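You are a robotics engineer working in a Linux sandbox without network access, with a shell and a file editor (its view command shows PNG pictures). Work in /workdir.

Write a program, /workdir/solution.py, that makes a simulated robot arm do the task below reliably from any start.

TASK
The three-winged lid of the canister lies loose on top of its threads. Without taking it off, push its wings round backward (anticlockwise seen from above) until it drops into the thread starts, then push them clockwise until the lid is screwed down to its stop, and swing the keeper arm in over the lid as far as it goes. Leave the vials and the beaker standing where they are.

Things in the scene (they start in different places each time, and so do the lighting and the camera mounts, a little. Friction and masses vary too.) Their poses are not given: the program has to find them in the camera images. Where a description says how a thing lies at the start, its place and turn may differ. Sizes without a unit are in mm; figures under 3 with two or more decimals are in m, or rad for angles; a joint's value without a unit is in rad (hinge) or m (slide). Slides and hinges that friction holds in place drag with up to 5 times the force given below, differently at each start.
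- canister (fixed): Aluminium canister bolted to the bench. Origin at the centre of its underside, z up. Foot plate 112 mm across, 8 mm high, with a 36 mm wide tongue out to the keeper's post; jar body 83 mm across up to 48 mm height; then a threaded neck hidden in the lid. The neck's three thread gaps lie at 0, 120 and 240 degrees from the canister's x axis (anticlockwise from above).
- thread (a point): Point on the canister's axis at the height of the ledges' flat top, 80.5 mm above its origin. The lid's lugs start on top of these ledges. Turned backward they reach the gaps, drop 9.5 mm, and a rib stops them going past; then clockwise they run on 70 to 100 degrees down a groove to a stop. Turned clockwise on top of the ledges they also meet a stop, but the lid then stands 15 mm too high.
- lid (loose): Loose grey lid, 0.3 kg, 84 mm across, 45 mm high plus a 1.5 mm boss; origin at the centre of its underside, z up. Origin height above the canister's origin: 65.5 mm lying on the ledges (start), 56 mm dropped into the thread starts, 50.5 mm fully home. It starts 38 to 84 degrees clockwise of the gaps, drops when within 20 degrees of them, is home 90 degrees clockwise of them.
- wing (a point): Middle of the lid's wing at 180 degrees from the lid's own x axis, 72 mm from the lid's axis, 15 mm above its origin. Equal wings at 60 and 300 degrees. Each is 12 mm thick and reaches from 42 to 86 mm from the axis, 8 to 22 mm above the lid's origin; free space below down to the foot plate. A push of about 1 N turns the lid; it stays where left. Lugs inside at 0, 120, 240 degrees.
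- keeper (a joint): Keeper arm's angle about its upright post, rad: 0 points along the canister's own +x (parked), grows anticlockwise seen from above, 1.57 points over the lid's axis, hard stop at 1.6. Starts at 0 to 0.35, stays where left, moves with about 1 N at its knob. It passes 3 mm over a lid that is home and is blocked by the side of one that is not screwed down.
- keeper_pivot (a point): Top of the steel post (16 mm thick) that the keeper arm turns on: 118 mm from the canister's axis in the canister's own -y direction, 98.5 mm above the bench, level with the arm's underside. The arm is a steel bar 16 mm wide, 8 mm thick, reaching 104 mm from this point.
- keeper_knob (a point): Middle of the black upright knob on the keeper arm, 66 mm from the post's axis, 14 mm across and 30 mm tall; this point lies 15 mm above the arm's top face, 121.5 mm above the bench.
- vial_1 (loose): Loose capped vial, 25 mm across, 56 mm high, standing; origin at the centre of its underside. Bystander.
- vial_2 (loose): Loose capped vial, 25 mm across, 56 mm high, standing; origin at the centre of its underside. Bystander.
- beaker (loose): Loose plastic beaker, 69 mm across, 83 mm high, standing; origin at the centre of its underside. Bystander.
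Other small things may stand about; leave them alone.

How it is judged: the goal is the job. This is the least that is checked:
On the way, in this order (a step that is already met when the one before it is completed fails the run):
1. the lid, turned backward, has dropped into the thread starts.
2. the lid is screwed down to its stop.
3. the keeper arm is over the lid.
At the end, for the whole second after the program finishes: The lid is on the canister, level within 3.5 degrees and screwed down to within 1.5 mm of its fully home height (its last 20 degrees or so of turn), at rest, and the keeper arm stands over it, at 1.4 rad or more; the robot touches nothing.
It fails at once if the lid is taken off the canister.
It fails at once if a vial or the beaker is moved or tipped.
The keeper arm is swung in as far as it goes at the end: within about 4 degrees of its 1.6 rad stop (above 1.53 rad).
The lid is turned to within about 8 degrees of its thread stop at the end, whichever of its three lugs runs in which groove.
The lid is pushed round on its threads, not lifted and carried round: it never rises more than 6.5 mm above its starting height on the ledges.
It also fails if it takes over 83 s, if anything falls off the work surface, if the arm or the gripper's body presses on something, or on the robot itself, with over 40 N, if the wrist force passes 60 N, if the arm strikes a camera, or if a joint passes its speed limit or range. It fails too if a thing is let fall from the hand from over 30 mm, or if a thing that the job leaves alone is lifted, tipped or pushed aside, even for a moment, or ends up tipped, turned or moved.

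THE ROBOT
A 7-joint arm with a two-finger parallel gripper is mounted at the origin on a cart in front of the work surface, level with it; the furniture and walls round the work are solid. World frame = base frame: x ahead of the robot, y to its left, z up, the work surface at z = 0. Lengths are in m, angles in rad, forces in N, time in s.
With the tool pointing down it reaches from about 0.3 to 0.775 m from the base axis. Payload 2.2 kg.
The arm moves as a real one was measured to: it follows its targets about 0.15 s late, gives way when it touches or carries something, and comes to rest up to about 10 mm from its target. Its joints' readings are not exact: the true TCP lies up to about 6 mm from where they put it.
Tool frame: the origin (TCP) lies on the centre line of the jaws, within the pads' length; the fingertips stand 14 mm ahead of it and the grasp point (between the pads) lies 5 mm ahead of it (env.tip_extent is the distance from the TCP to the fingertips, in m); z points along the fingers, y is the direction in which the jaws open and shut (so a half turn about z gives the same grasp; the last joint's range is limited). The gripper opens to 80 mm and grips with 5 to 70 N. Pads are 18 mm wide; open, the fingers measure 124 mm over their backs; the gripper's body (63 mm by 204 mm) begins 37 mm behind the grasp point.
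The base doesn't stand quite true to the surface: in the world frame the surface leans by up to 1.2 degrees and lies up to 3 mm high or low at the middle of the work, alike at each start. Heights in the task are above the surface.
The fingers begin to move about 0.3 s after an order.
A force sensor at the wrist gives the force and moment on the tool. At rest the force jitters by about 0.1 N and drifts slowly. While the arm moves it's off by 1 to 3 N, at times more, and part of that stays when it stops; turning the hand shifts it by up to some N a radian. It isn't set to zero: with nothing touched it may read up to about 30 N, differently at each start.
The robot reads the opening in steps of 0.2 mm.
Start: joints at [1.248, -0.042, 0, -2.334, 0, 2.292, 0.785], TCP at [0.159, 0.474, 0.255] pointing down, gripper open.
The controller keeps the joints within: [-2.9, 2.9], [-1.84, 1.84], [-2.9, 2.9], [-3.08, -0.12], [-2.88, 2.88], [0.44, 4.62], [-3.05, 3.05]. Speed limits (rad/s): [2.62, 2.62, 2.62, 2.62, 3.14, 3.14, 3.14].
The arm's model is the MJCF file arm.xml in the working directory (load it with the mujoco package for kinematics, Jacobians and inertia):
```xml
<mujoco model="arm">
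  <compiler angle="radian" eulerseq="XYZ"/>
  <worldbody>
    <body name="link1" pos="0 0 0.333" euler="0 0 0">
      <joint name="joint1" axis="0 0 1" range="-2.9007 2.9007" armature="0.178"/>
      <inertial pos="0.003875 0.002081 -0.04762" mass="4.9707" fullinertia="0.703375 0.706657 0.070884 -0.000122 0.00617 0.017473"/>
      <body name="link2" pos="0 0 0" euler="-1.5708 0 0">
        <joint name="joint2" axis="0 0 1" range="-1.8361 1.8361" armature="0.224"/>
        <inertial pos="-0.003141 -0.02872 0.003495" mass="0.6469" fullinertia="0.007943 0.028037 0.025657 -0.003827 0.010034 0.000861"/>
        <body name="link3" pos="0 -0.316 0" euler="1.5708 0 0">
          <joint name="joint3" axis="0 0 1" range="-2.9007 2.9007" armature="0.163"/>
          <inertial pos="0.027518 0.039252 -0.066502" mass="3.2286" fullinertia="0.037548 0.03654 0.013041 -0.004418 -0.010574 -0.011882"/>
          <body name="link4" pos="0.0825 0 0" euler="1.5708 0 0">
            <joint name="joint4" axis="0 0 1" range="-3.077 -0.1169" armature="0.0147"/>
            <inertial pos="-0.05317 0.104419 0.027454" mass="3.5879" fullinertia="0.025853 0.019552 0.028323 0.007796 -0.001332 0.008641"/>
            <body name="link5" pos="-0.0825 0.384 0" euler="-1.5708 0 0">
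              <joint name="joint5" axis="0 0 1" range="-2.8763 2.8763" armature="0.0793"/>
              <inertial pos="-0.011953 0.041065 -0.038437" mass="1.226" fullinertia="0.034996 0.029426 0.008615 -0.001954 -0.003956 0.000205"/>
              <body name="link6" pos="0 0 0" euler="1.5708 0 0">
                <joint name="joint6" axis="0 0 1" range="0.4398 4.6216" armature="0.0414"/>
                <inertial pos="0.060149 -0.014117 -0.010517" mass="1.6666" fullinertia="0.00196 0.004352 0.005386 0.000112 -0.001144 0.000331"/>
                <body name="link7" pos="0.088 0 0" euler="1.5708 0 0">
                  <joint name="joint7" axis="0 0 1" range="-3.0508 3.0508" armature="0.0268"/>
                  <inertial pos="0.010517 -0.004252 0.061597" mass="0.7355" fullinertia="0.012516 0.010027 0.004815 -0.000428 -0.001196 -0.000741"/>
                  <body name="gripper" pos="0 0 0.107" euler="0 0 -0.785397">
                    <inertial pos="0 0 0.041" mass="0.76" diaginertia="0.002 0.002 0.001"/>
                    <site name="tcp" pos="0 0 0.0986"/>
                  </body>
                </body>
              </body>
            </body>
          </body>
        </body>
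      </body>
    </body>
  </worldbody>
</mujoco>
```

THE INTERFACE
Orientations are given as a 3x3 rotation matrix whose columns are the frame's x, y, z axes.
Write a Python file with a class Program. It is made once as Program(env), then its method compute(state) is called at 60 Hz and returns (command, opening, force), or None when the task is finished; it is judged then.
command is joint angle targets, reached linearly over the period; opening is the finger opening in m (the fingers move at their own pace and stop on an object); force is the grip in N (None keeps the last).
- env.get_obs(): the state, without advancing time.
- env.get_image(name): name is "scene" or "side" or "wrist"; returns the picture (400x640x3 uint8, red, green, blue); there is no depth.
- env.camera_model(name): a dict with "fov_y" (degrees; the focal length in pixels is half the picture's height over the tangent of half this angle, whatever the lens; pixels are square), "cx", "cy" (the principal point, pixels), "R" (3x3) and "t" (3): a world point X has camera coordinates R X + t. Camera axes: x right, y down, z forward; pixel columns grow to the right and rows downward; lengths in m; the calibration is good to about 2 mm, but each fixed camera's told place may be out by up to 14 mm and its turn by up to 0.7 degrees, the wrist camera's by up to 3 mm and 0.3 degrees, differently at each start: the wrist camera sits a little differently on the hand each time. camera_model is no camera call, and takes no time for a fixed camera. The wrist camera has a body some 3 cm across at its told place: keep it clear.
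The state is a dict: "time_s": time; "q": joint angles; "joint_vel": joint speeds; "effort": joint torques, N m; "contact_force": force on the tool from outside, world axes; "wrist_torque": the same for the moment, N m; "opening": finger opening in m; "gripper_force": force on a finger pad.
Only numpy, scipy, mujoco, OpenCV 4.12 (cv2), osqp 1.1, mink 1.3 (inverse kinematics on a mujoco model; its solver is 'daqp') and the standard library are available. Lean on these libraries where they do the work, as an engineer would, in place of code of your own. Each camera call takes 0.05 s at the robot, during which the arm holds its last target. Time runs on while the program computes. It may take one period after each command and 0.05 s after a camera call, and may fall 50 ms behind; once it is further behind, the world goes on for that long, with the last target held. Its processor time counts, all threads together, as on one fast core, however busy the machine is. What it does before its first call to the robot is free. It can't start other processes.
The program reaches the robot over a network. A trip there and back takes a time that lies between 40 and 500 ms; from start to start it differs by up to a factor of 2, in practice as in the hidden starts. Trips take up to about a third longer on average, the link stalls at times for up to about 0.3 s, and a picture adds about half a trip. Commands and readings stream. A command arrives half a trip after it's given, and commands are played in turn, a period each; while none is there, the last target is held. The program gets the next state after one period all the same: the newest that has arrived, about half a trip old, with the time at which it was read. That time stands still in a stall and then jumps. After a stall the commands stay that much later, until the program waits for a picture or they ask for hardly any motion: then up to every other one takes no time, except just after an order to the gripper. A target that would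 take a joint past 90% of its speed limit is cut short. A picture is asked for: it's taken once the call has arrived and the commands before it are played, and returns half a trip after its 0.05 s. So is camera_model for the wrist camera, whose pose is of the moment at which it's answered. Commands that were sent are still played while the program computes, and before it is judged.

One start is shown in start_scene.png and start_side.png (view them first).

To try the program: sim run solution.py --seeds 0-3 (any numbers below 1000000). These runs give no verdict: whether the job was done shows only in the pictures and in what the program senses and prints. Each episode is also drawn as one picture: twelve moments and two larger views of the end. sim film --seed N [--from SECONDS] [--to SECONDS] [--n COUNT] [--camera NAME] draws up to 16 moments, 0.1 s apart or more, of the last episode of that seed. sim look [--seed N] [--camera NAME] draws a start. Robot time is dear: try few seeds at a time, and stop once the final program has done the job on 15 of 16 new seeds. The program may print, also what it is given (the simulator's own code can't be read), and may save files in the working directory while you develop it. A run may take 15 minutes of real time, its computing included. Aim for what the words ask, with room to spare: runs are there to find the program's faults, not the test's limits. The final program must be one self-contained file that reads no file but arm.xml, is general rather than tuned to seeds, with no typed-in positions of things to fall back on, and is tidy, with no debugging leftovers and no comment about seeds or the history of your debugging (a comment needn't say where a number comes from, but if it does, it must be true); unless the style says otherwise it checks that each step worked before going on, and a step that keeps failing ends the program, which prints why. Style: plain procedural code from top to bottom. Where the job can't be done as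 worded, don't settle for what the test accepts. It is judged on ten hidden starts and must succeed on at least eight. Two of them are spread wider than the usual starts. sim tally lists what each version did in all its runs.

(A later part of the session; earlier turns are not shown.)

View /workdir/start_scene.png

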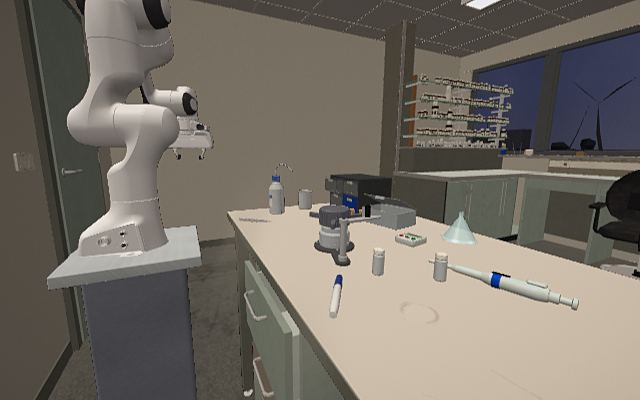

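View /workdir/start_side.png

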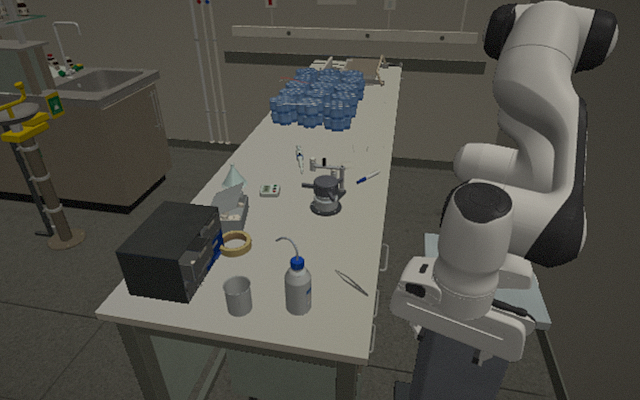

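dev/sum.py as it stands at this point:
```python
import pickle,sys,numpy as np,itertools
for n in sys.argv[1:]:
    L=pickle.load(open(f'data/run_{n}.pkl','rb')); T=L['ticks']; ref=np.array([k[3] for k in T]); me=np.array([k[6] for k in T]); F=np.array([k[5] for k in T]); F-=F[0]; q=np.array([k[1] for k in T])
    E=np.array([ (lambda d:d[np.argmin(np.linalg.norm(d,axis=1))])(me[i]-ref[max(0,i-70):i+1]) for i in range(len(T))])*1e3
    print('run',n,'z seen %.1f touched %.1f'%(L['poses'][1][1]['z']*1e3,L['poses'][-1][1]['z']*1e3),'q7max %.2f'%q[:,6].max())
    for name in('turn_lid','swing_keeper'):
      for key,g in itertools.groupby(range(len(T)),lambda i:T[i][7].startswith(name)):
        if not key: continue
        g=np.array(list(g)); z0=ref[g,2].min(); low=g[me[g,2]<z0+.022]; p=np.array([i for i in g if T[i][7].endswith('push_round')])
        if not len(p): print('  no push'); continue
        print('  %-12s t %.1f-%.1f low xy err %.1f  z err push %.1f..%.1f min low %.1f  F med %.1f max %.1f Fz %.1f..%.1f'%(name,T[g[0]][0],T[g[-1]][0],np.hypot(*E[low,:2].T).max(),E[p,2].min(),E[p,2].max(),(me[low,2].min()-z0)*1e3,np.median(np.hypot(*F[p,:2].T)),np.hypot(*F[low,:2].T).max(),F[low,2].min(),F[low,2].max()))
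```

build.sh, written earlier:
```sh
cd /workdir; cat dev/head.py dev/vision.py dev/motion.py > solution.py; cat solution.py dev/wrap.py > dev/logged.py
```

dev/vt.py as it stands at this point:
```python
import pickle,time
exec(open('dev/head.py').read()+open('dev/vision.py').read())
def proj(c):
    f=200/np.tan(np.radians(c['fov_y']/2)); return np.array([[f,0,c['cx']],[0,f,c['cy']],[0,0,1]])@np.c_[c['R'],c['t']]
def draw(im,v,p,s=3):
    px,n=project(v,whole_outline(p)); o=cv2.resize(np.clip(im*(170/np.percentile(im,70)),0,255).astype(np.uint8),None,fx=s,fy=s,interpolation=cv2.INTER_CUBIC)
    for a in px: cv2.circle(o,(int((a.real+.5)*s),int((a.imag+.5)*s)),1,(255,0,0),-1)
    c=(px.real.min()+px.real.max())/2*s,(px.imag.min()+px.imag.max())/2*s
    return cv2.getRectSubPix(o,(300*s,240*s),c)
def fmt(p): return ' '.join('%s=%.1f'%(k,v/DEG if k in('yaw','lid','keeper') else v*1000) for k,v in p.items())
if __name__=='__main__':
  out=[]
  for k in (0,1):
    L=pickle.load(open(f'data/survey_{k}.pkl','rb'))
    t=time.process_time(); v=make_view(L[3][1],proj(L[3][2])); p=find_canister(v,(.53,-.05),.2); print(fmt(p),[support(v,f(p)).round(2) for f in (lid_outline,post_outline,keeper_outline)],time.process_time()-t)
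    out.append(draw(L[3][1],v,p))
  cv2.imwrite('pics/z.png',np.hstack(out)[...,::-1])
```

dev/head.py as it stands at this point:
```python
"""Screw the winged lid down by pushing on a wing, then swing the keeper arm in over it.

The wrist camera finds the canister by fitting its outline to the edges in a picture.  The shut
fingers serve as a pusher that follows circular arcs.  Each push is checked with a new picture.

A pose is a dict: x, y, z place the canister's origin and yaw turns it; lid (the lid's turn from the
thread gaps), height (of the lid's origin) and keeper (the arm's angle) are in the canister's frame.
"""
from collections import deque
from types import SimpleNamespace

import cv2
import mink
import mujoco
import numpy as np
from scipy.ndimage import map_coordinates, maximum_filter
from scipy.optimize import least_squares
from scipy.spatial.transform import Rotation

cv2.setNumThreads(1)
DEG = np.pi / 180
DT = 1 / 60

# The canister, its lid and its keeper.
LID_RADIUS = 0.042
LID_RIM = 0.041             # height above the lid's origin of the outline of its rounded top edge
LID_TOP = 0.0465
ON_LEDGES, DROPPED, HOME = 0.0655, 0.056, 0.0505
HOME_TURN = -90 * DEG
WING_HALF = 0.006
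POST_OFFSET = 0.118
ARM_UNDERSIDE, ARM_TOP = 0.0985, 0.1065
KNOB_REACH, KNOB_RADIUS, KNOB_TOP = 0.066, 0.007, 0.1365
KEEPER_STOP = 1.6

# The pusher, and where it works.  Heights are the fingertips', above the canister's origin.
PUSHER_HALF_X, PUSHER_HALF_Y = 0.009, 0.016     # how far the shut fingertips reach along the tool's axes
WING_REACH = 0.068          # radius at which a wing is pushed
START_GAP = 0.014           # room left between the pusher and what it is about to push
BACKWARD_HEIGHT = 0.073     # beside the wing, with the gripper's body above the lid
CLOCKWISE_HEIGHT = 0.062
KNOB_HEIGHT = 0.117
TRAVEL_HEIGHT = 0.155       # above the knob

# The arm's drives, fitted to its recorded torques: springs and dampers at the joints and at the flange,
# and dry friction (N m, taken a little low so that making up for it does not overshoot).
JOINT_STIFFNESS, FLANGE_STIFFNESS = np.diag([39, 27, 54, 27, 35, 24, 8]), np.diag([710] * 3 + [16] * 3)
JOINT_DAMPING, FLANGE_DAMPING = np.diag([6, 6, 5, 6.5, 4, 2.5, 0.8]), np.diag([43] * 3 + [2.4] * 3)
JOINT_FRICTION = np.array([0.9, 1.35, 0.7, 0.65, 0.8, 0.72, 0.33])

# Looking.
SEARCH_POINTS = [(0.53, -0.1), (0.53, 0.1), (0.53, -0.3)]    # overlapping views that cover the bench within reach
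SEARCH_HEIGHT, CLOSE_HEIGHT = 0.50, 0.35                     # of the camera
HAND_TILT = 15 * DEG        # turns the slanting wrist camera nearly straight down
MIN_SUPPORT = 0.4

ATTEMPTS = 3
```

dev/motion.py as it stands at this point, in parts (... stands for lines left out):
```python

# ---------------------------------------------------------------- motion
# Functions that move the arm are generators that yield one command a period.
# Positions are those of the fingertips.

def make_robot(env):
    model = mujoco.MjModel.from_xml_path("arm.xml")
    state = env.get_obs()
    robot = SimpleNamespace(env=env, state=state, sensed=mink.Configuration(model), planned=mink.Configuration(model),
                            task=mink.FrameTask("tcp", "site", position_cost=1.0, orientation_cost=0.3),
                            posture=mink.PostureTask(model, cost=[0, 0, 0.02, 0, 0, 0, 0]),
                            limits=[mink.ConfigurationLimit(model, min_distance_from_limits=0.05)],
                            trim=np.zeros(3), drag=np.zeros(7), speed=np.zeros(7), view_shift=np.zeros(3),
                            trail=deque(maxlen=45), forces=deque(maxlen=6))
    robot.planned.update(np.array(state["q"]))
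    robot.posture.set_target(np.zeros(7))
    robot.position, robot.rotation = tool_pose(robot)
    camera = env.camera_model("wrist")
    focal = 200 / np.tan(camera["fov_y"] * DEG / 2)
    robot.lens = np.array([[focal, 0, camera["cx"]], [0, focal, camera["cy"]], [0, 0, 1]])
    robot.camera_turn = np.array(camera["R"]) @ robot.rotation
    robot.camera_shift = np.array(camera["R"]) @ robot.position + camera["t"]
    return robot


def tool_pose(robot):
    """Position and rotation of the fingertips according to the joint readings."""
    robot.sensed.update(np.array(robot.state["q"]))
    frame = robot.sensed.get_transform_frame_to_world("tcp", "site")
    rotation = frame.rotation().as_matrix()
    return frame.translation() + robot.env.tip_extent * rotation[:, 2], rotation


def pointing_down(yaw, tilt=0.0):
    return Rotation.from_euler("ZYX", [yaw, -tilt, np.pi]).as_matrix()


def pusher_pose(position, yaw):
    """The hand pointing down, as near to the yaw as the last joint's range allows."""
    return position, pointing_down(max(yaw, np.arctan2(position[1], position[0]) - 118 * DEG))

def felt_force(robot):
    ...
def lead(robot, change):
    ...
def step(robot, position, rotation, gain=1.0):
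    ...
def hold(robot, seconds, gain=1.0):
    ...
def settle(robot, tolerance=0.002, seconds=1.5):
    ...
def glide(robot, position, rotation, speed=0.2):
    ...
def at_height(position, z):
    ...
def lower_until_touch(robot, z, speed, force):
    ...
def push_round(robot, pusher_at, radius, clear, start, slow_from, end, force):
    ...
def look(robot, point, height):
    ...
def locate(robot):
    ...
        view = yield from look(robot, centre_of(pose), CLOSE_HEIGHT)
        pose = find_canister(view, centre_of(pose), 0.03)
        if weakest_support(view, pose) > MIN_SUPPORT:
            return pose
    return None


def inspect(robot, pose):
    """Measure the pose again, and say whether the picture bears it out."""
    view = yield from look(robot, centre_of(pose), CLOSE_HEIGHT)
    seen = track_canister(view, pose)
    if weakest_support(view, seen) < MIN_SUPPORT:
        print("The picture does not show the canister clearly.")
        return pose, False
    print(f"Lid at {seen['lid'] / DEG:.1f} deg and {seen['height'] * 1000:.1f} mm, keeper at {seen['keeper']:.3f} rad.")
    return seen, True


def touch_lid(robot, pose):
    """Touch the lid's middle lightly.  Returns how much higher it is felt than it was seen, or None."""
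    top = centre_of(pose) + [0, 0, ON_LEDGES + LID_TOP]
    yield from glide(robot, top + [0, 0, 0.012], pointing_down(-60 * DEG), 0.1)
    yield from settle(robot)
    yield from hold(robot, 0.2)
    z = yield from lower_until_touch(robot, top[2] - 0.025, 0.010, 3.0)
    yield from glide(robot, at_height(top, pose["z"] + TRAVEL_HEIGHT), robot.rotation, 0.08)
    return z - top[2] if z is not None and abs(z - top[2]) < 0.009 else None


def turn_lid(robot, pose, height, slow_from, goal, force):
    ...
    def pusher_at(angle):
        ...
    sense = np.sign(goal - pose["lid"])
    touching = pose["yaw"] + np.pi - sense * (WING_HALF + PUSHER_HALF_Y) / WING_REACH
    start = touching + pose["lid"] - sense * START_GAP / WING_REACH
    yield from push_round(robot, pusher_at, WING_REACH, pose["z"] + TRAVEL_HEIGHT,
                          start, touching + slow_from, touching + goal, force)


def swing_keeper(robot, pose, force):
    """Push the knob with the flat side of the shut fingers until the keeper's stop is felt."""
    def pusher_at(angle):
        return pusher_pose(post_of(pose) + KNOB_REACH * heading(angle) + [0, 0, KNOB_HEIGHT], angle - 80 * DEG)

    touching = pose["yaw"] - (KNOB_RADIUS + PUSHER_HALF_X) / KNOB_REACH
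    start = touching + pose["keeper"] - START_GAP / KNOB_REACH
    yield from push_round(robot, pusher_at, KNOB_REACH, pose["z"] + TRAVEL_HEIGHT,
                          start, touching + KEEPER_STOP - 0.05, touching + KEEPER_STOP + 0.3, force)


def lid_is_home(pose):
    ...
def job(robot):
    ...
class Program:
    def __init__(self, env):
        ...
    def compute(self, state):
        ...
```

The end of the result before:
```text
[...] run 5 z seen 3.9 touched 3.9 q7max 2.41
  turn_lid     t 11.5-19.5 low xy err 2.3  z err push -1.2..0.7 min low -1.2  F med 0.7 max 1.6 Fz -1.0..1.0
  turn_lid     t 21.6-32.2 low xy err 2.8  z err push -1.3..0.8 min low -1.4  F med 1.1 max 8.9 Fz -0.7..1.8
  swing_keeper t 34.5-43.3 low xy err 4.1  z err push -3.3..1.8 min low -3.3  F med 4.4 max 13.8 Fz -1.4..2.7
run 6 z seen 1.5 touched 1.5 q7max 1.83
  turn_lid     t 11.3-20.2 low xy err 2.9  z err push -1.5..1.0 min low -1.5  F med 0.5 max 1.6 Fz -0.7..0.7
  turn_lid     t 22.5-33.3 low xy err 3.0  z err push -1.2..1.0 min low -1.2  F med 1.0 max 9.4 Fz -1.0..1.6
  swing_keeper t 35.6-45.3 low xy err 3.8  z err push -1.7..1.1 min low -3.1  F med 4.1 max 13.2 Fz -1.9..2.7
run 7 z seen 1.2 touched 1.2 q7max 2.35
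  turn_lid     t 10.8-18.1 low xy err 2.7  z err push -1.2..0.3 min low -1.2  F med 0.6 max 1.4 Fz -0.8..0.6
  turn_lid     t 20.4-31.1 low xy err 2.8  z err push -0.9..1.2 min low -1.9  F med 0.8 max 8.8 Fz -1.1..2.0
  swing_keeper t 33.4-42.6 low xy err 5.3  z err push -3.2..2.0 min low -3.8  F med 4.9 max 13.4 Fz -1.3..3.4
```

```bash
cd /workdir; cat > dev/ba.py <<'E'
import pickle,sys,cv2,numpy as np
out=[]
for n in sys.argv[1:]:
    V=pickle.load(open(f'data/run_{n}.pkl','rb'))['views']; (a,Pa),(b,Pb)=V[1],V[-1]
    Hm=lambda P:np.c_[P[:,:2],P[:,2]*.06+P[:,3]]
    b=cv2.warpPerspective(b,Hm(Pa)@np.linalg.inv(Hm(Pb)),(640,400)); ga,gb=a.mean(2),b.mean(2)
    out.append(np.clip(np.dstack([gb,gb,ga])*170/np.percentile(ga,70),0,255).astype(np.uint8))
while len(out)%2: out.append(out[0]*0)
cv2.imwrite('pics/z.png',np.vstack([np.hstack(out[i:i+2]) for i in range(0,len(out),2)]))
E
python dev/ba.py 4 5 6 7; sim film --seed 23 --from 13 --to 34 --n 12 --camera scene
```

View /workdir/pics/z.png

```text
picture: /workdir/pics/part_2_23.png
```

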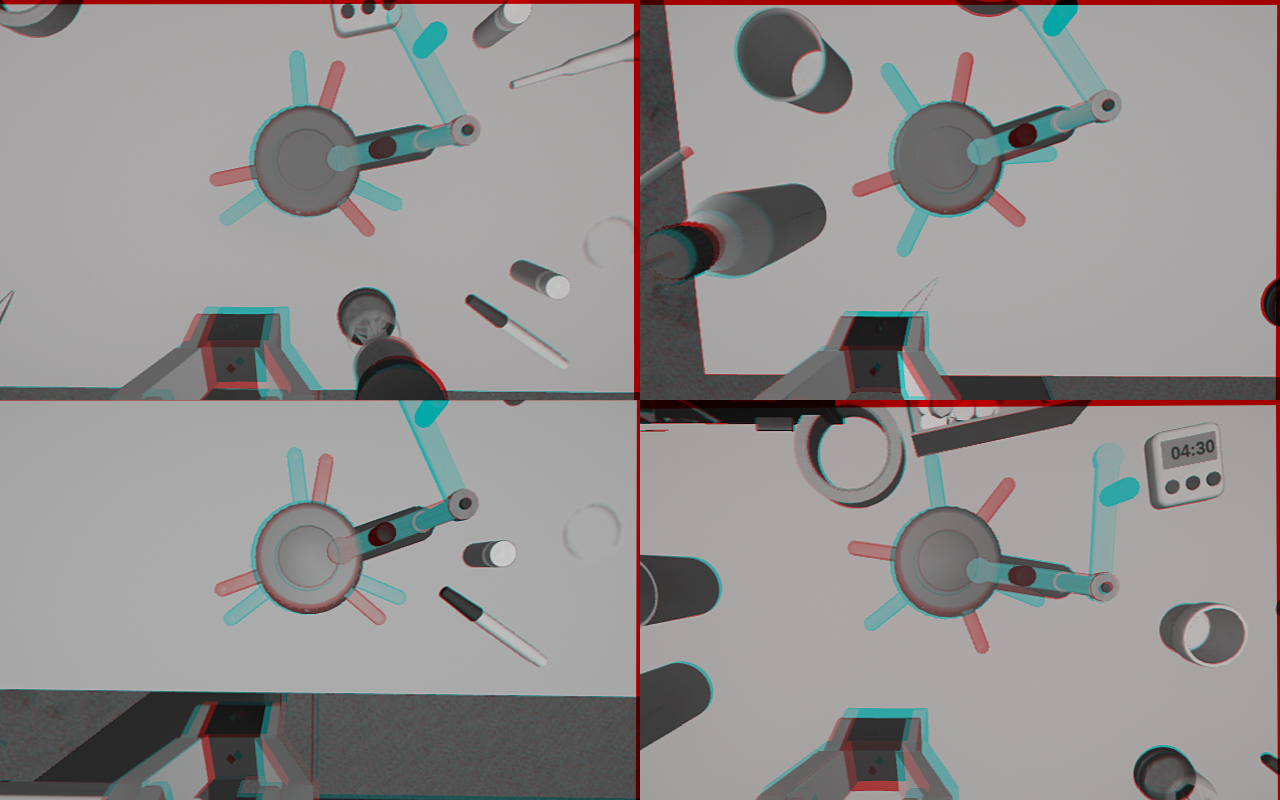

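```bash
cd /workdir; python - <<'E'
s=open('dev/head.py').read()
s=s.replace("HAND_TILT = 15 * DEG ","HAND_TILT = 19 * DEG ").replace("MIN_SUPPORT = 0.4","MIN_SUPPORT = 0.35          # least agreement between each part's outline and the picture's edges")
s=s.replace("ON_LEDGES, DROPPED, HOME = 0.0655, 0.056, 0.0505","ON_LEDGES, DROPPED, HOME = 0.0655, 0.056, 0.0505    # heights of the lid's origin")
open('dev/head.py','w').write(s)
s=open('dev/motion.py').read()
a=s.index('def make_robot'); b=s.index('def tool_pose')
s=s[:a]+'''def make_robot(env):
    model = mujoco.MjModel.from_xml_path("arm.xml")
    robot = SimpleNamespace(
        env=env,
        state=env.get_obs(),
        sensed=mink.Configuration(model),
        planned=mink.Configuration(model),
        task=mink.FrameTask("tcp", "site", position_cost=1.0, orientation_cost=0.3),
        posture=mink.PostureTask(model, cost=[0, 0, 0.02, 0, 0, 0, 0]),     # keeps the elbow up
        limits=[mink.ConfigurationLimit(model, min_distance_from_limits=0.05)],
        trail=deque(maxlen=45),     # recent wanted positions
        trim=np.zeros(3),           # added to the wanted position
        drag=np.zeros(7),           # which way each joint last moved, -1 to 1
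        speed=np.zeros(7),          # planned joint speeds, smoothed
        forces=deque(maxlen=6),     # recent wrist force readings
        view_shift=np.zeros(3),     # from where things are seen to where they are felt
    )
    robot.planned.update(np.array(robot.state["q"]))
    robot.posture.set_target(np.zeros(7))
    robot.position, robot.rotation = tool_pose(robot)

    # The wrist camera's lens, and its mount relative to the fingertips.
    camera = env.camera_model("wrist")
    focal = IMAGE_HEIGHT / 2 / np.tan(camera["fov_y"] * DEG / 2)
    robot.lens = np.array([[focal, 0, camera["cx"]], [0, focal, camera["cy"]], [0, 0, 1]])
    robot.camera_turn = np.array(camera["R"]) @ robot.rotation
    robot.camera_shift = np.array(camera["R"]) @ robot.position + camera["t"]
    return robot


'''+s[b:]
a=s.index('def inspect'); b=s.index('def touch_lid')
s=s[:a]+'''def inspect(robot, pose):
    """Measure the pose again.  None if no picture shows the canister clearly."""
    for attempt in range(ATTEMPTS):
        view = yield from look(robot, centre_of(pose), CLOSE_HEIGHT + 0.02 * attempt)
        seen = track_canister(view, pose)
        if weakest_support(view, seen) > MIN_SUPPORT:
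            print(f"Lid at {seen['lid'] / DEG:.1f} deg and {seen['height'] * 1000:.1f} mm, "
                  f"keeper at {seen['keeper']:.3f} rad.")
            return seen
    return None


'''+s[b:]
a=s.index('def swing_keeper'); b=s.index('class Program')
s=s[:a]+'''def turn_backward(robot, pose, attempt):
    goal = max(-8 * DEG, pose["lid"] + 7 * DEG)
    yield from turn_lid(robot, pose, BACKWARD_HEIGHT, goal - 3 * DEG, goal, 7.0)


def screw_down(robot, pose, attempt):
    yield from turn_lid(robot, pose, CLOCKWISE_HEIGHT, HOME_TURN + 5 * DEG, HOME_TURN - 16 * DEG, 7.0 + 3 * attempt)


def swing_keeper(robot, pose, attempt):
    """Push the knob with the flat side of the shut fingers until the keeper's stop is felt."""
    def pusher_at(angle):
        return pusher_pose(post_of(pose) + KNOB_REACH * heading(angle) + [0, 0, KNOB_HEIGHT], angle - 80 * DEG)

    touching = pose["yaw"] - (KNOB_RADIUS + PUSHER_HALF_X) / KNOB_REACH
    start = touching + pose["keeper"] - START_GAP / KNOB_REACH
    yield from push_round(robot, pusher_at, KNOB_REACH, pose["z"] + TRAVEL_HEIGHT,
                          start, touching + KEEPER_STOP - 0.05, touching + KEEPER_STOP + 0.3, 10.0 + 3 * attempt)


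def lid_has_dropped(pose):
    return pose["lid"] > -22 * DEG and pose["height"] < (DROPPED + ON_LEDGES) / 2


def lid_is_home(pose):
    return pose["lid"] < HOME_TURN + 5 * DEG and pose["height"] < (HOME + ON_LEDGES) / 2


def keeper_is_in(pose):
    return pose["keeper"] > KEEPER_STOP - 0.04


def job(robot):
    pose = yield from locate(robot)
    if pose is None:
        print("Giving up: the canister was not found.")
        return

    # The arm and the camera disagree a little about height: go by touch.
    for _ in range(ATTEMPTS):
        error = yield from touch_lid(robot, pose)
        if error is not None:
            break
    else:
        print("Giving up: the lid was not felt where it was seen.")
        return
    robot.view_shift[2] = error
    pose["z"] += error

    for push, worked, failure in [(turn_backward, lid_has_dropped, "the lid does not drop into the thread starts"),
                                  (screw_down, lid_is_home, "the lid does not go down to its stop"),
                                  (swing_keeper, keeper_is_in, "the keeper does not reach its stop")]:
        for attempt in range(ATTEMPTS):
            yield from push(robot, pose, attempt)
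            pose = yield from inspect(robot, pose)
            if pose is None:
                print("Giving up: the canister can no longer be made out.")
                return
            if worked(pose):
                break
        else:
            print(f"Giving up: {failure}.")
            return
    print("Done." if lid_is_home(pose) else "The keeper is in, but the lid no longer looks to be at its stop.")


'''+s[b:]
open('dev/motion.py','w').write(s)
s=open('dev/head.py').read().replace("# Looking.\n","# Looking.\nIMAGE_HEIGHT = 400\n"); open('dev/head.py','w').write(s)
E
sh dev/build.sh
cat > dev/fp.py <<'E'
import sys; sys.path.insert(0,'dev')
from vt import *
for n in range(1,8):
    L=pickle.load(open(f'data/run_{n}.pkl','rb')); im,P=L['views'][0]; p0=L['poses'][0][1]
    v=make_view(im,P); px,_=project(v,whole_outline(p0)); m=np.zeros(im.shape[:2],np.uint8)
    cv2.fillConvexPoly(m,cv2.convexHull(np.c_[px.real,px.imag].astype(np.int32)),1); m=cv2.dilate(m,np.ones((31,31)))
    v=make_view(cv2.inpaint(im,m,3,cv2.INPAINT_TELEA),P); p=find_canister(v,(.53,-.1),.24); s='erased: %.2f'%weakest_support(v,p)
    for k in (.5,.3):   # contrast cut, noise added
        r=[]
        for i in (0,1):
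            a,PP=L['views'][i]; med=np.median(a[100:300].reshape(-1,3),0); a=np.clip(med+(a-med)*k+np.random.randn(*a.shape)*2,0,255).astype(np.uint8); v=make_view(a,PP)
            p=find_canister(v,(.53,-.1),.24) if i==0 else find_canister(v,centre_of(p),.03); r.append(weakest_support(v,p))
        s+='  k=%.1f err %.1f mm sup %.2f %.2f'%(k,1e3*np.linalg.norm((centre_of(p)-centre_of(L['poses'][1][1]))[:2]),*r)
    print(n,s)
E
python dev/fp.py
cat dev/logged.py - > dev/fault.py <<'E'

_pr = push_round; _n = [0]
def push_round(robot, at, radius, clear, start, slow, end, force):
    _n[0] += 1
    if _n[0] in (1, 3, 5): end = start + (end - start) * {1: .5, 3: .75, 5: .75}[_n[0]]
    yield from _pr(robot, at, radius, clear, start, slow, end, force)
E
sim run dev/fault.py --seeds 76; python dev/sum.py 8
```

```text
1 erased: 0.00  k=0.5 err 0.0 mm sup 0.61 0.60  k=0.3 err 0.1 mm sup 0.46 0.45
2 erased: 0.11  k=0.5 err 0.0 mm sup 0.56 0.50  k=0.3 err 0.1 mm sup 0.42 0.39
3 erased: 0.00  k=0.5 err 0.0 mm sup 0.55 0.63  k=0.3 err 0.0 mm sup 0.45 0.49
4 erased: 0.06  k=0.5 err 0.0 mm sup 0.50 0.67  k=0.3 err 0.0 mm sup 0.39 0.49
5 erased: -0.02  k=0.5 err 0.0 mm sup 0.56 0.60  k=0.3 err 0.0 mm sup 0.45 0.45
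6 erased: 0.08  k=0.5 err 0.0 mm sup 0.63 0.52  k=0.3 err 0.0 mm sup 0.54 0.41
7 erased: 0.16  k=0.5 err 0.0 mm sup 0.64 0.59  k=0.3 err 0.1 mm sup 0.50 0.46
seed 76: ran (73.68 s, 0.35 s of it while the program computed)
  peaks (forces smoothed over 0.04 s; joint_speed as a share of its limit): {'wrist_N': 16.52, 'joint_speed': 0.52}
  printed:
      t=4.1 x=600.2 y=-107.9 z=3.9 yaw=11.2 lid=-38.2 height=65.5 keeper=5.0 [0.76, 0.79, 0.69]
      t=6.7 x=601.6 y=-101.9 z=2.0 yaw=12.0 lid=-38.9 height=65.5 keeper=4.6 [0.91, 0.75, 0.77]
      t=19.5 x=601.0 y=-103.0 z=1.2 yaw=12.6 lid=-27.6 height=64.9 keeper=4.7 [0.89, 0.87, 0.73]
    Lid at -27.6 deg and 64.9 mm, keeper at 0.083 rad.
      t=29.3 x=602.4 y=-102.8 z=1.2 yaw=11.8 lid=-5.1 height=56.8 keeper=5.4 [0.88, 0.87, 0.7]
    Lid at -5.1 deg and 56.8 mm, keeper at 0.095 rad.
      t=40.9 x=602.3 y=-101.4 z=1.2 yaw=11.6 lid=-78.3 height=52.6 keeper=4.4 [0.89, 0.81, 0.76]
    Lid at -78.3 deg and 52.6 mm, keeper at 0.077 rad.
      t=51.8 x=602.1 y=-101.8 z=1.2 yaw=11.8 lid=-88.8 height=51.6 keeper=4.5 [0.9, 0.82, 0.72]
    Lid at -88.8 deg and 51.6 mm, keeper at 0.079 rad.
      t=62.4 x=602.0 y=-101.8 z=1.2 yaw=12.1 lid=-89.1 height=52.6 keeper=78.7 [0.85, 0.58, 0.76]
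    Lid at -89.1 deg and 52.6 mm, keeper at 1.374 rad.
      t=72.2 x=602.0 y=-101.9 z=1.2 yaw=12.2 lid=-89.1 height=52.7 keeper=91.2 [0.86, 0.87, 0.8]
    Lid at -89.1 deg and 52.7 mm, keeper at 1.592 rad.
    Done.
    log 8
seed 76 drawn, picture: /workdir/pics/film_11_76.png
1 run
run 8 z seen 1.2 touched 1.2 q7max 2.19
  swing_keeper t 51.9-60.0 low xy err 4.8  z err push -2.8..1.5 min low -2.8  F med 4.6 max 5.7 Fz -2.2..2.5
  swing_keeper t 62.4-70.0 low xy err 10.1  z err push -1.2..0.6 min low -3.2  F med 3.7 max 16.5 Fz -4.5..0.8
```

```bash
cd /workdir; sim run solution.py --seeds 1000-1003; sim run solution.py --seeds 1004-1007
```

```bash
cd /workdir; cat solution.py; awk 'length>120' solution.py
```

```text
seed 1000: ran (46.34 s, 0.25 s of it while the program computed)
  peaks (forces smoothed over 0.04 s; joint_speed as a share of its limit): {'wrist_N': 11.4, 'joint_speed': 0.6}
  printed:
    Lid at -6.0 deg and 55.6 mm, keeper at 0.200 rad.
    Lid at -88.4 deg and 51.9 mm, keeper at 0.197 rad.
    Lid at -88.6 deg and 52.8 mm, keeper at 1.599 rad.
    Done.
seed 1001: ran (49.6 s, 0.25 s of it while the program computed)
  peaks (forces smoothed over 0.04 s; joint_speed as a share of its limit): {'wrist_N': 13.77, 'joint_speed': 0.58}
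  printed:
    Lid at -3.3 deg and 57.7 mm, keeper at 0.072 rad.
    Lid at -88.4 deg and 52.5 mm, keeper at 0.063 rad.
    Lid at -88.7 deg and 53.1 mm, keeper at 1.589 rad.
    Done.
seed 1002: ran (48.79 s, 0.24 s of it while the program computed)
  peaks (forces smoothed over 0.04 s; joint_speed as a share of its limit): {'wrist_N': 12.69, 'joint_speed': 0.61}
  printed:
    Lid at -6.0 deg and 56.1 mm, keeper at 0.302 rad.
    Lid at -88.8 deg and 52.7 mm, keeper at 0.297 rad.
    Lid at -88.9 deg and 53.3 mm, keeper at 1.587 rad.
    Done.
seed 1003: ran (47.26 s, 0.24 s of it while the program computed)
  peaks (forces smoothed over 0.04 s; joint_speed as a share of its limit): {'wrist_N': 12.55, 'joint_speed': 0.55}
  printed:
    Lid at -4.2 deg and 56.9 mm, keeper at 0.356 rad.
    Lid at -88.8 deg and 52.0 mm, keeper at 0.345 rad.
    Lid at -89.0 deg and 52.7 mm, keeper at 1.594 rad.
    Done.
seed 1000 drawn, picture: /workdir/pics/film_15_1000.png
seed 1001 drawn, picture: /workdir/pics/film_15_1001.png
seed 1002 drawn, picture: /workdir/pics/film_15_1002.png
seed 1003 drawn, picture: /workdir/pics/film_15_1003.png
4 run
seed 1004: ran (48.28 s, 0.25 s of it while the program computed)
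  peaks (forces smoothed over 0.04 s; joint_speed as a share of its limit): {'wrist_N': 12.59, 'joint_speed': 0.54}
  printed:
    Lid at -4.8 deg and 56.8 mm, keeper at 0.342 rad.
    Lid at -88.7 deg and 51.9 mm, keeper at 0.327 rad.
    Lid at -88.5 deg and 52.7 mm, keeper at 1.589 rad.
    Done.
seed 1005: ran (46.64 s, 0.27 s of it while the program computed)
  peaks (forces smoothed over 0.04 s; joint_speed as a share of its limit): {'wrist_N': 11.69, 'joint_speed': 0.57}
  printed:
    Lid at -3.8 deg and 56.6 mm, keeper at 0.179 rad.
    Lid at -88.6 deg and 51.8 mm, keeper at 0.168 rad.
    Lid at -88.8 deg and 53.0 mm, keeper at 1.594 rad.
    Done.
seed 1006: ran (47.99 s, 0.28 s of it while the program computed)
  peaks (forces smoothed over 0.04 s; joint_speed as a share of its limit): {'wrist_N': 13.01, 'joint_speed': 0.64}
  printed:
    Lid at -8.2 deg and 55.8 mm, keeper at 0.246 rad.
    Lid at -88.5 deg and 52.3 mm, keeper at 0.243 rad.
    Lid at -88.7 deg and 52.9 mm, keeper at 1.594 rad.
    Done.
seed 1007: ran (48.02 s, 0.28 s of it while the program computed)
  peaks (forces smoothed over 0.04 s; joint_speed as a share of its limit): {'wrist_N': 12.47, 'joint_speed': 0.45}
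  printed:
    Lid at -6.0 deg and 56.8 mm, keeper at 0.135 rad.
    Lid at -88.7 deg and 51.9 mm, keeper at 0.119 rad.
    Lid at -88.9 deg and 52.9 mm, keeper at 1.599 rad.
    Done.
seed 1004 drawn, picture: /workdir/pics/film_19_1004.png
seed 1005 drawn, picture: /workdir/pics/film_19_1005.png
seed 1006 drawn, picture: /workdir/pics/film_19_1006.png
seed 1007 drawn, picture: /workdir/pics/film_19_1007.png
4 run
```

```text
"""Screw the winged lid down by pushing on a wing, then swing the keeper arm in over it.

The wrist camera finds the canister by fitting its outline to the edges in a picture.  The shut
fingers serve as a pusher that follows circular arcs.  Each push is checked with a new picture.

A pose is a dict: x, y, z place the canister's origin and yaw turns it; lid (the lid's turn from the
thread gaps), height (of the lid's origin) and keeper (the arm's angle) are in the canister's frame.
"""
from collections import deque
from types import SimpleNamespace

import cv2
import mink
import mujoco
import numpy as np
from scipy.ndimage import map_coordinates, maximum_filter
from scipy.optimize import least_squares
from scipy.spatial.transform import Rotation

cv2.setNumThreads(1)
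DEG = np.pi / 180
DT = 1 / 60

# The canister, its lid and its keeper.
LID_RADIUS = 0.042
LID_RIM = 0.041             # height above the lid's origin of the outline of its rounded top edge
LID_TOP = 0.0465
ON_LEDGES, DROPPED, HOME = 0.0655, 0.056, 0.0505    # heights of the lid's origin
HOME_TURN = -90 * DEG
WING_HALF = 0.006
POST_OFFSET = 0.118
ARM_UNDERSIDE, ARM_TOP = 0.0985, 0.1065
KNOB_REACH, KNOB_RADIUS, KNOB_TOP = 0.066, 0.007, 0.1365
KEEPER_STOP = 1.6

# The pusher, and where it works.  Heights are the fingertips', above the canister's origin.
PUSHER_HALF_X, PUSHER_HALF_Y = 0.009, 0.016     # how far the shut fingertips reach along the tool's axes
WING_REACH = 0.068          # radius at which a wing is pushed
START_GAP = 0.014           # room left between the pusher and what it is about to push
BACKWARD_HEIGHT = 0.073     # beside the wing, with the gripper's body above the lid
CLOCKWISE_HEIGHT = 0.062
KNOB_HEIGHT = 0.117
TRAVEL_HEIGHT = 0.155       # above the knob

# The arm's drives, fitted to its recorded torques: springs and dampers at the joints and at the flange,
# and dry friction (N m, taken a little low so that making up for it does not overshoot).
JOINT_STIFFNESS, FLANGE_STIFFNESS = np.diag([39, 27, 54, 27, 35, 24, 8]), np.diag([710] * 3 + [16] * 3)
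JOINT_DAMPING, FLANGE_DAMPING = np.diag([6, 6, 5, 6.5, 4, 2.5, 0.8]), np.diag([43] * 3 + [2.4] * 3)
JOINT_FRICTION = np.array([0.9, 1.35, 0.7, 0.65, 0.8, 0.72, 0.33])

# Looking.
IMAGE_HEIGHT = 400
SEARCH_POINTS = [(0.53, -0.1), (0.53, 0.1), (0.53, -0.3)]    # overlapping views that cover the bench within reach
SEARCH_HEIGHT, CLOSE_HEIGHT = 0.50, 0.35                     # of the camera
HAND_TILT = 19 * DEG        # turns the slanting wrist camera nearly straight down
MIN_SUPPORT = 0.35          # least agreement between each part's outline and the picture's edges

ATTEMPTS = 3


# ---------------------------------------------------------------- outline model
# An outline is an array (n, 2, 3) of short line segments lying along an edge.

def heading(angle):
    return np.array([np.cos(angle), np.sin(angle), 0.0])


def arc(x, radius, z, count, half_angle=np.pi):
    angles = (np.arange(count)[:, None] + [0.45, 0.55]) * 2 * half_angle / count - half_angle
    return np.stack([x + radius * np.cos(angles), radius * np.sin(angles), np.full_like(angles, z)], -1)


def line(start, end, y, z, count):
    x = np.linspace(start, end, count)[:, None] + [-0.0005, 0.0005]
    return np.stack([x, np.full_like(x, y), np.full_like(x, z)], -1)


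def placed(outline, angle, origin):
    c, s = np.cos(angle), np.sin(angle)
    return outline @ np.array([[c, s, 0], [-s, c, 0], [0, 0, 1]]) + origin


RIM = arc(0, LID_RADIUS, LID_RIM, 48)
WING = np.concatenate([line(0.052, 0.078, -WING_HALF, 0.019, 8), line(0.052, 0.078, WING_HALF, 0.019, 8),
                       arc(0.080, WING_HALF, 0.019, 4, 70 * DEG)])
WINGS = np.concatenate([placed(WING, angle * DEG, 0) for angle in (60, 180, 300)])
POST = np.concatenate([line(0.068, 0.112, -0.018, 0.008, 8), line(0.068, 0.112, 0.018, 0.008, 8),   # tongue
                       arc(POST_OFFSET, 0.011, ARM_TOP, 16)])                                       # hub
KEEPER = np.concatenate([line(0.016, 0.086, -0.008, ARM_TOP, 14), line(0.016, 0.086, 0.008, ARM_UNDERSIDE, 14),
                         arc(KNOB_REACH, KNOB_RADIUS, KNOB_TOP, 8)])


def centre_of(pose):
    return np.array([pose["x"], pose["y"], pose["z"]])


def post_of(pose):
    return centre_of(pose) + POST_OFFSET * heading(pose["yaw"] - np.pi / 2)


def lid_outline(pose):
    return placed(np.concatenate([RIM, WINGS]), pose["yaw"] + pose["lid"], centre_of(pose) + [0, 0, pose["height"]])


def post_outline(pose):
    return placed(POST, pose["yaw"] - np.pi / 2, centre_of(pose))


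def keeper_outline(pose):
    return placed(KEEPER, pose["yaw"] + pose["keeper"], post_of(pose))


def whole_outline(pose):
    return np.concatenate([lid_outline(pose), post_outline(pose), keeper_outline(pose)])


# ---------------------------------------------------------------- vision

def make_view(image, projection):
    """Edge maps of a picture: the colour gradient, and the edge direction as a doubled angle."""
    smooth = cv2.GaussianBlur(np.log(image.astype(np.float32) + 10), (0, 0), 0.8)
    gx, gy = (cv2.Sobel(smooth, cv2.CV_32F, dx, 1 - dx, scale=1 / 8) for dx in (1, 0))
    xx, yy, xy = (cv2.GaussianBlur((a * b).mean(2), (0, 0), 0.8) for a, b in ((gx, gx), (gy, gy), (gx, gy)))
    direction = (xx - yy + 2j * xy) / (xx + yy + 0.02 ** 2)
    direction[[0, -1]] = direction[:, [0, -1]] = 0
    return {"projection": projection, "gradient": gx + 1j * gy, "direction": direction}


def project(view, outline):
    """Pixel positions and unit normals of an outline's segments, both as complex numbers."""
    p = outline @ view["projection"][:, :3].T + view["projection"][:, 3]
    ends = (p[..., 0] + 1j * p[..., 1]) / p[..., 2]
    along = ends[..., 1] - ends[..., 0]
    return ends.mean(-1), 1j * along / np.abs(along)


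def support(view, outline):
    """How well the picture's edges agree with an outline, or with each of a stack: 1 at best."""
    pixel, normal = project(view, outline)
    rows, columns = view["direction"].shape
    seen = view["direction"][np.clip(np.rint(pixel.imag), 0, rows - 1).astype(int),
                             np.clip(np.rint(pixel.real), 0, columns - 1).astype(int)]
    return (seen * normal.conj() ** 2).real.mean(-1)


def scan(view, pose, key, values, outline_of):
    """The pose with one entry set to whichever of the values fits best."""
    trials = [{**pose, key: value} for value in values]
    return trials[np.argmax(support(view, np.array([outline_of(trial) for trial in trials])))]


def refine(view, pose, keys):
    """Fit the named entries of a pose, by drawing the outline on to the nearest strong edges."""
    for reach in (4, 3, 2, 2):
        pixel, normal = project(view, whole_outline(pose))
        offsets = np.arange(-reach, reach + 0.1, 0.25)
        probes = pixel[:, None] + normal[:, None] * offsets
        gradient = np.array([map_coordinates(view["gradient"][..., c], [probes.imag, probes.real], order=1)
                             for c in range(3)])
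        strength = np.linalg.norm((gradient * normal.conj()[:, None]).real, axis=0)
        best = np.argmax(strength * np.exp(-0.5 * (offsets / reach) ** 2), axis=1)
        edge = pixel + normal * offsets[best]
        weight = np.minimum(strength[np.arange(len(best)), best] / 0.06, 1)

        def misfit(values):
            moved, _ = project(view, whole_outline({**pose, **dict(zip(keys, values))}))
            return weight * ((moved - edge) * normal.conj()).real

        fit = least_squares(misfit, [pose[key] for key in keys], loss="soft_l1", f_scale=0.5,
                            x_scale="jac", max_nfev=6)
        pose = {**pose, **dict(zip(keys, fit.x))}
    return pose


def weakest_support(view, pose):
    return min(support(view, part(pose)) for part in (lid_outline, post_outline, keeper_outline))


def find_canister(view, around, span):
    """The best pose within span of a point, for a lid that still lies on the ledges."""
    steps = np.arange(-span, span, 0.003)
    grid = np.stack(np.meshgrid(around[0] + steps, around[1] + steps, [ON_LEDGES]), -1)[:, :, 0]
    roundness = support(view, grid[:, :, None, None] + RIM[::3])
    peaks = roundness == maximum_filter(roundness, 5)
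    poses = []
    for x, y, _ in grid[peaks][np.argsort(-roundness[peaks])[:8]]:
        pose = {"x": x, "y": y, "z": 0.0, "yaw": 0.0, "lid": 0.0, "height": ON_LEDGES, "keeper": 0.0}
        pose = scan(view, pose, "yaw", np.arange(-180, 180, 1.5) * DEG, post_outline)
        pose = scan(view, pose, "lid", np.arange(-120, 0, 1.5) * DEG, lid_outline)
        poses.append(scan(view, pose, "keeper", np.arange(-0.15, 0.55, 0.02), keeper_outline))
    pose = max(poses, key=lambda trial: support(view, whole_outline(trial)))
    return refine(view, pose, ["x", "y", "z", "yaw", "lid", "keeper"])


def track_canister(view, pose):
    """The pose of a canister that was found before, after its lid or its keeper was pushed."""
    turns = np.arange(-102, 18, 1.5) * DEG
    poses = [scan(view, {**pose, "height": height}, "lid", turns, lid_outline) for height in (ON_LEDGES, DROPPED, HOME)]
    pose = max(poses, key=lambda trial: support(view, lid_outline(trial)))
    pose = scan(view, pose, "keeper", np.arange(-0.15, KEEPER_STOP + 0.1, 0.02), keeper_outline)
    return refine(view, pose, ["x", "y", "yaw", "lid", "height", "keeper"])


# ---------------------------------------------------------------- motion
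# Functions that move the arm are generators that yield one command a period.
# Positions are those of the fingertips.

def make_robot(env):
    model = mujoco.MjModel.from_xml_path("arm.xml")
    robot = SimpleNamespace(
        env=env,
        state=env.get_obs(),
        sensed=mink.Configuration(model),
        planned=mink.Configuration(model),
        task=mink.FrameTask("tcp", "site", position_cost=1.0, orientation_cost=0.3),
        posture=mink.PostureTask(model, cost=[0, 0, 0.02, 0, 0, 0, 0]),     # keeps the elbow up
        limits=[mink.ConfigurationLimit(model, min_distance_from_limits=0.05)],
        trail=deque(maxlen=45),     # recent wanted positions
        trim=np.zeros(3),           # added to the wanted position
        drag=np.zeros(7),           # which way each joint last moved, -1 to 1
        speed=np.zeros(7),          # planned joint speeds, smoothed
        forces=deque(maxlen=6),     # recent wrist force readings
        view_shift=np.zeros(3),     # from where things are seen to where they are felt
    )
    robot.planned.update(np.array(robot.state["q"]))
    robot.posture.set_target(np.zeros(7))
    robot.position, robot.rotation = tool_pose(robot)

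    # The wrist camera's lens, and its mount relative to the fingertips.
    camera = env.camera_model("wrist")
    focal = IMAGE_HEIGHT / 2 / np.tan(camera["fov_y"] * DEG / 2)
    robot.lens = np.array([[focal, 0, camera["cx"]], [0, focal, camera["cy"]], [0, 0, 1]])
    robot.camera_turn = np.array(camera["R"]) @ robot.rotation
    robot.camera_shift = np.array(camera["R"]) @ robot.position + camera["t"]
    return robot


def tool_pose(robot):
    """Position and rotation of the fingertips according to the joint readings."""
    robot.sensed.update(np.array(robot.state["q"]))
    frame = robot.sensed.get_transform_frame_to_world("tcp", "site")
    rotation = frame.rotation().as_matrix()
    return frame.translation() + robot.env.tip_extent * rotation[:, 2], rotation


def pointing_down(yaw, tilt=0.0):
    return Rotation.from_euler("ZYX", [yaw, -tilt, np.pi]).as_matrix()


def pusher_pose(position, yaw):
    """The hand pointing down, as near to the yaw as the last joint's range allows."""
    return position, pointing_down(max(yaw, np.arctan2(position[1], position[0]) - 118 * DEG))


def felt_force(robot):
    return np.mean(robot.forces, axis=0)


def lead(robot, change):
    """How far the joint targets must run ahead for the drives' springs to overcome friction and damping."""
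    robot.drag = np.clip(robot.drag + change / 0.002, -1, 1)
    robot.speed += 0.3 * (change / DT - robot.speed)
    jacobian = robot.planned.get_frame_jacobian("gripper", "body")
    stiffness = JOINT_STIFFNESS + jacobian.T @ FLANGE_STIFFNESS @ jacobian
    damping = JOINT_DAMPING + jacobian.T @ FLANGE_DAMPING @ jacobian
    return np.linalg.solve(stiffness, JOINT_FRICTION * robot.drag + 0.7 * damping @ robot.speed)


def step(robot, position, rotation, gain=1.0):
    """Command one pose.  Sag is trimmed out by integrating the distance from the recent path,
    which ignores mere lateness."""
    robot.position, robot.rotation = position, rotation
    robot.trail.append(position)
    errors = np.array(robot.trail) - tool_pose(robot)[0]
    error = errors[np.argmin(np.linalg.norm(errors, axis=1))]
    robot.trim = np.clip(robot.trim + gain * DT * np.clip(error, -0.008, 0.008), -0.015, 0.015)
    tcp = position + robot.trim - robot.env.tip_extent * rotation[:, 2]
    robot.task.set_target(mink.SE3.from_rotation_and_translation(mink.SO3.from_matrix(rotation), tcp))
    before = robot.planned.q
    for _ in range(2):
        velocity = mink.solve_ik(robot.planned, [robot.task, robot.posture], DT, "daqp", 1e-6, limits=robot.limits)
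        robot.planned.integrate_inplace(velocity, DT)
    yield robot.planned.q + lead(robot, robot.planned.q - before), 0.0, 20.0
    robot.forces.append(robot.state["contact_force"])


def hold(robot, seconds, gain=1.0):
    for _ in range(round(seconds / DT)):
        yield from step(robot, robot.position, robot.rotation, gain)


def settle(robot, tolerance=0.002, seconds=1.5):
    for _ in range(round(seconds / DT)):
        if np.linalg.norm(tool_pose(robot)[0] - robot.position) < tolerance:
            return
        yield from step(robot, robot.position, robot.rotation)


def glide(robot, position, rotation, speed=0.2):
    """A straight move at no more than the given mean speed, accelerating gently so that the arm does not swing."""
    start, start_rotation = robot.position, robot.rotation
    turn = Rotation.from_matrix(rotation @ start_rotation.T).as_rotvec()
    length, angle = np.linalg.norm(position - start), np.linalg.norm(turn)
    seconds = max(length / speed, 3.8 * np.sqrt(length), 1.3 * np.sqrt(angle), 0.3)
    for share in (1 - np.cos(np.linspace(0, np.pi, round(seconds / DT)))) / 2:
        yield from step(robot, start + share * (position - start),
                        Rotation.from_rotvec(share * turn).as_matrix() @ start_rotation, gain=0.3)


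def at_height(position, z):
    return np.array([position[0], position[1], z])


def lower_until_touch(robot, z, speed, force):
    """Go straight down to z.  Returns the fingertips' height if they meet something first, else None."""
    rest = felt_force(robot)
    for height in np.arange(robot.position[2], z, -speed * DT):
        yield from step(robot, at_height(robot.position, height), robot.rotation, gain=0.0)
        if (felt_force(robot) - rest)[2] > force:
            return tool_pose(robot)[0][2]
    return None


def push_round(robot, pusher_at, radius, clear, start, slow_from, end, force):
    """Lower the pusher from the clear height at the start angle and take it along its arc, to the end angle
    or until the force resists it, then back off and rise.  pusher_at(angle) gives its position and rotation."""
    sense = np.sign(end - start)
    position, rotation = pusher_at(start)
    yield from glide(robot, at_height(position, clear), rotation)
    yield from settle(robot, 0.003)
    rest = felt_force(robot)
    yield from glide(robot, position, rotation, 0.05)
    yield from settle(robot)
    if np.linalg.norm(felt_force(robot) - rest) > 6.0:
        print("The fingers met something on the way down.")
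        yield from glide(robot, at_height(position, clear), rotation, 0.06)
        return

    rest = felt_force(robot)
    angle, speed = start, 0.0
    while sense * (end - angle) > 0:
        slow = sense * (angle - slow_from) > 0
        speed += np.clip((0.010 if slow else 0.030) - speed, -0.1 * DT, 0.1 * DT)
        angle += sense * speed * DT / radius
        yield from step(robot, *pusher_at(angle), gain=0.3 if slow else 1.0)
        forward = pusher_at(angle + sense * 0.01)[0] - robot.position
        if (rest - felt_force(robot)) @ forward / np.linalg.norm(forward) > force:
            break
    else:
        yield from hold(robot, 0.4, gain=0.0)

    position, rotation = pusher_at(angle - sense * 0.028 / radius)
    yield from glide(robot, position, rotation, 0.04)
    yield from glide(robot, at_height(position, clear), rotation, 0.06)


def look(robot, point, height):
    """Take a picture from straight above a point."""
    rotation = pointing_down(0.0, HAND_TILT)
    camera_offset = -rotation @ robot.camera_turn.T @ robot.camera_shift
    yield from glide(robot, at_height(point, height) - camera_offset, rotation, 0.2)
    yield from hold(robot, 0.6, gain=0.0)
    image = robot.env.get_image("wrist")
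    yield from hold(robot, 2 * DT, gain=0.0)
    position, rotation = tool_pose(robot)
    turn = robot.camera_turn @ rotation.T
    shift = robot.camera_shift - turn @ (position + robot.view_shift)
    return make_view(image, robot.lens @ np.column_stack([turn, shift]))


# ---------------------------------------------------------------- the job

def locate(robot):
    """Search the bench from high up, then measure from close by.  None if the canister isn't found."""
    for point in SEARCH_POINTS:
        view = yield from look(robot, point, SEARCH_HEIGHT)
        pose = find_canister(view, point, 0.24)
        if weakest_support(view, pose) < MIN_SUPPORT / 2:
            continue
        view = yield from look(robot, centre_of(pose), CLOSE_HEIGHT)
        pose = find_canister(view, centre_of(pose), 0.03)
        if weakest_support(view, pose) > MIN_SUPPORT:
            return pose
    return None


def inspect(robot, pose):
    """Measure the pose again.  None if no picture shows the canister clearly."""
    for attempt in range(ATTEMPTS):
        view = yield from look(robot, centre_of(pose), CLOSE_HEIGHT + 0.02 * attempt)
        seen = track_canister(view, pose)
        if weakest_support(view, seen) > MIN_SUPPORT:
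            print(f"Lid at {seen['lid'] / DEG:.1f} deg and {seen['height'] * 1000:.1f} mm, "
                  f"keeper at {seen['keeper']:.3f} rad.")
            return seen
    return None


def touch_lid(robot, pose):
    """Touch the lid's middle lightly.  Returns how much higher it is felt than it was seen, or None."""
    top = centre_of(pose) + [0, 0, ON_LEDGES + LID_TOP]
    yield from glide(robot, top + [0, 0, 0.012], pointing_down(-60 * DEG), 0.1)
    yield from settle(robot)
    yield from hold(robot, 0.2)
    z = yield from lower_until_touch(robot, top[2] - 0.025, 0.010, 3.0)
    yield from glide(robot, at_height(top, pose["z"] + TRAVEL_HEIGHT), robot.rotation, 0.08)
    return z - top[2] if z is not None and abs(z - top[2]) < 0.009 else None


def turn_lid(robot, pose, height, slow_from, goal, force):
    """Push the wing that is clear of the keeper until the lid's turn is the goal or a stop is felt."""
    def pusher_at(angle):
        # The gripper's long body lies along the arc, with the camera over the lid.  It turns less where
        # its corner would swing far out to the side, and stops turning before it reaches the post.
        outward = angle - np.interp(angle / DEG, [90, 145, 185], [0, 35, 0]) * DEG
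        outward = min(outward, pose["yaw"] + 178 * DEG)
        return pusher_pose(centre_of(pose) + WING_REACH * heading(angle) + [0, 0, height], outward - np.pi)

    sense = np.sign(goal - pose["lid"])
    touching = pose["yaw"] + np.pi - sense * (WING_HALF + PUSHER_HALF_Y) / WING_REACH
    start = touching + pose["lid"] - sense * START_GAP / WING_REACH
    yield from push_round(robot, pusher_at, WING_REACH, pose["z"] + TRAVEL_HEIGHT,
                          start, touching + slow_from, touching + goal, force)


def turn_backward(robot, pose, attempt):
    goal = max(-8 * DEG, pose["lid"] + 7 * DEG)
    yield from turn_lid(robot, pose, BACKWARD_HEIGHT, goal - 3 * DEG, goal, 7.0)


def screw_down(robot, pose, attempt):
    yield from turn_lid(robot, pose, CLOCKWISE_HEIGHT, HOME_TURN + 5 * DEG, HOME_TURN - 16 * DEG, 7.0 + 3 * attempt)


def swing_keeper(robot, pose, attempt):
    """Push the knob with the flat side of the shut fingers until the keeper's stop is felt."""
    def pusher_at(angle):
        return pusher_pose(post_of(pose) + KNOB_REACH * heading(angle) + [0, 0, KNOB_HEIGHT], angle - 80 * DEG)

    touching = pose["yaw"] - (KNOB_RADIUS + PUSHER_HALF_X) / KNOB_REACH
    start = touching + pose["keeper"] - START_GAP / KNOB_REACH
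    yield from push_round(robot, pusher_at, KNOB_REACH, pose["z"] + TRAVEL_HEIGHT,
                          start, touching + KEEPER_STOP - 0.05, touching + KEEPER_STOP + 0.3, 10.0 + 3 * attempt)


def lid_has_dropped(pose):
    return pose["lid"] > -22 * DEG and pose["height"] < (DROPPED + ON_LEDGES) / 2


def lid_is_home(pose):
    return pose["lid"] < HOME_TURN + 5 * DEG and pose["height"] < (HOME + ON_LEDGES) / 2


def keeper_is_in(pose):
    return pose["keeper"] > KEEPER_STOP - 0.04


def job(robot):
    pose = yield from locate(robot)
    if pose is None:
        print("Giving up: the canister was not found.")
        return

    # The arm and the camera disagree a little about height: go by touch.
    for _ in range(ATTEMPTS):
        error = yield from touch_lid(robot, pose)
        if error is not None:
            break
    else:
        print("Giving up: the lid was not felt where it was seen.")
        return
    robot.view_shift[2] = error
    pose["z"] += error

    for push, worked, failure in [(turn_backward, lid_has_dropped, "the lid does not drop into the thread starts"),
                                  (screw_down, lid_is_home, "the lid does not go down to its stop"),
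                                  (swing_keeper, keeper_is_in, "the keeper does not reach its stop")]:
        for attempt in range(ATTEMPTS):
            yield from push(robot, pose, attempt)
            pose = yield from inspect(robot, pose)
            if pose is None:
                print("Giving up: the canister can no longer be made out.")
                return
            if worked(pose):
                break
        else:
            print(f"Giving up: {failure}.")
            return
    print("Done." if lid_is_home(pose) else "The keeper is in, but the lid no longer looks to be at its stop.")


class Program:
    def __init__(self, env):
        self.robot = make_robot(env)
        self.commands = job(self.robot)

    def compute(self, state):
        self.robot.state = state
        return next(self.commands, None)
```

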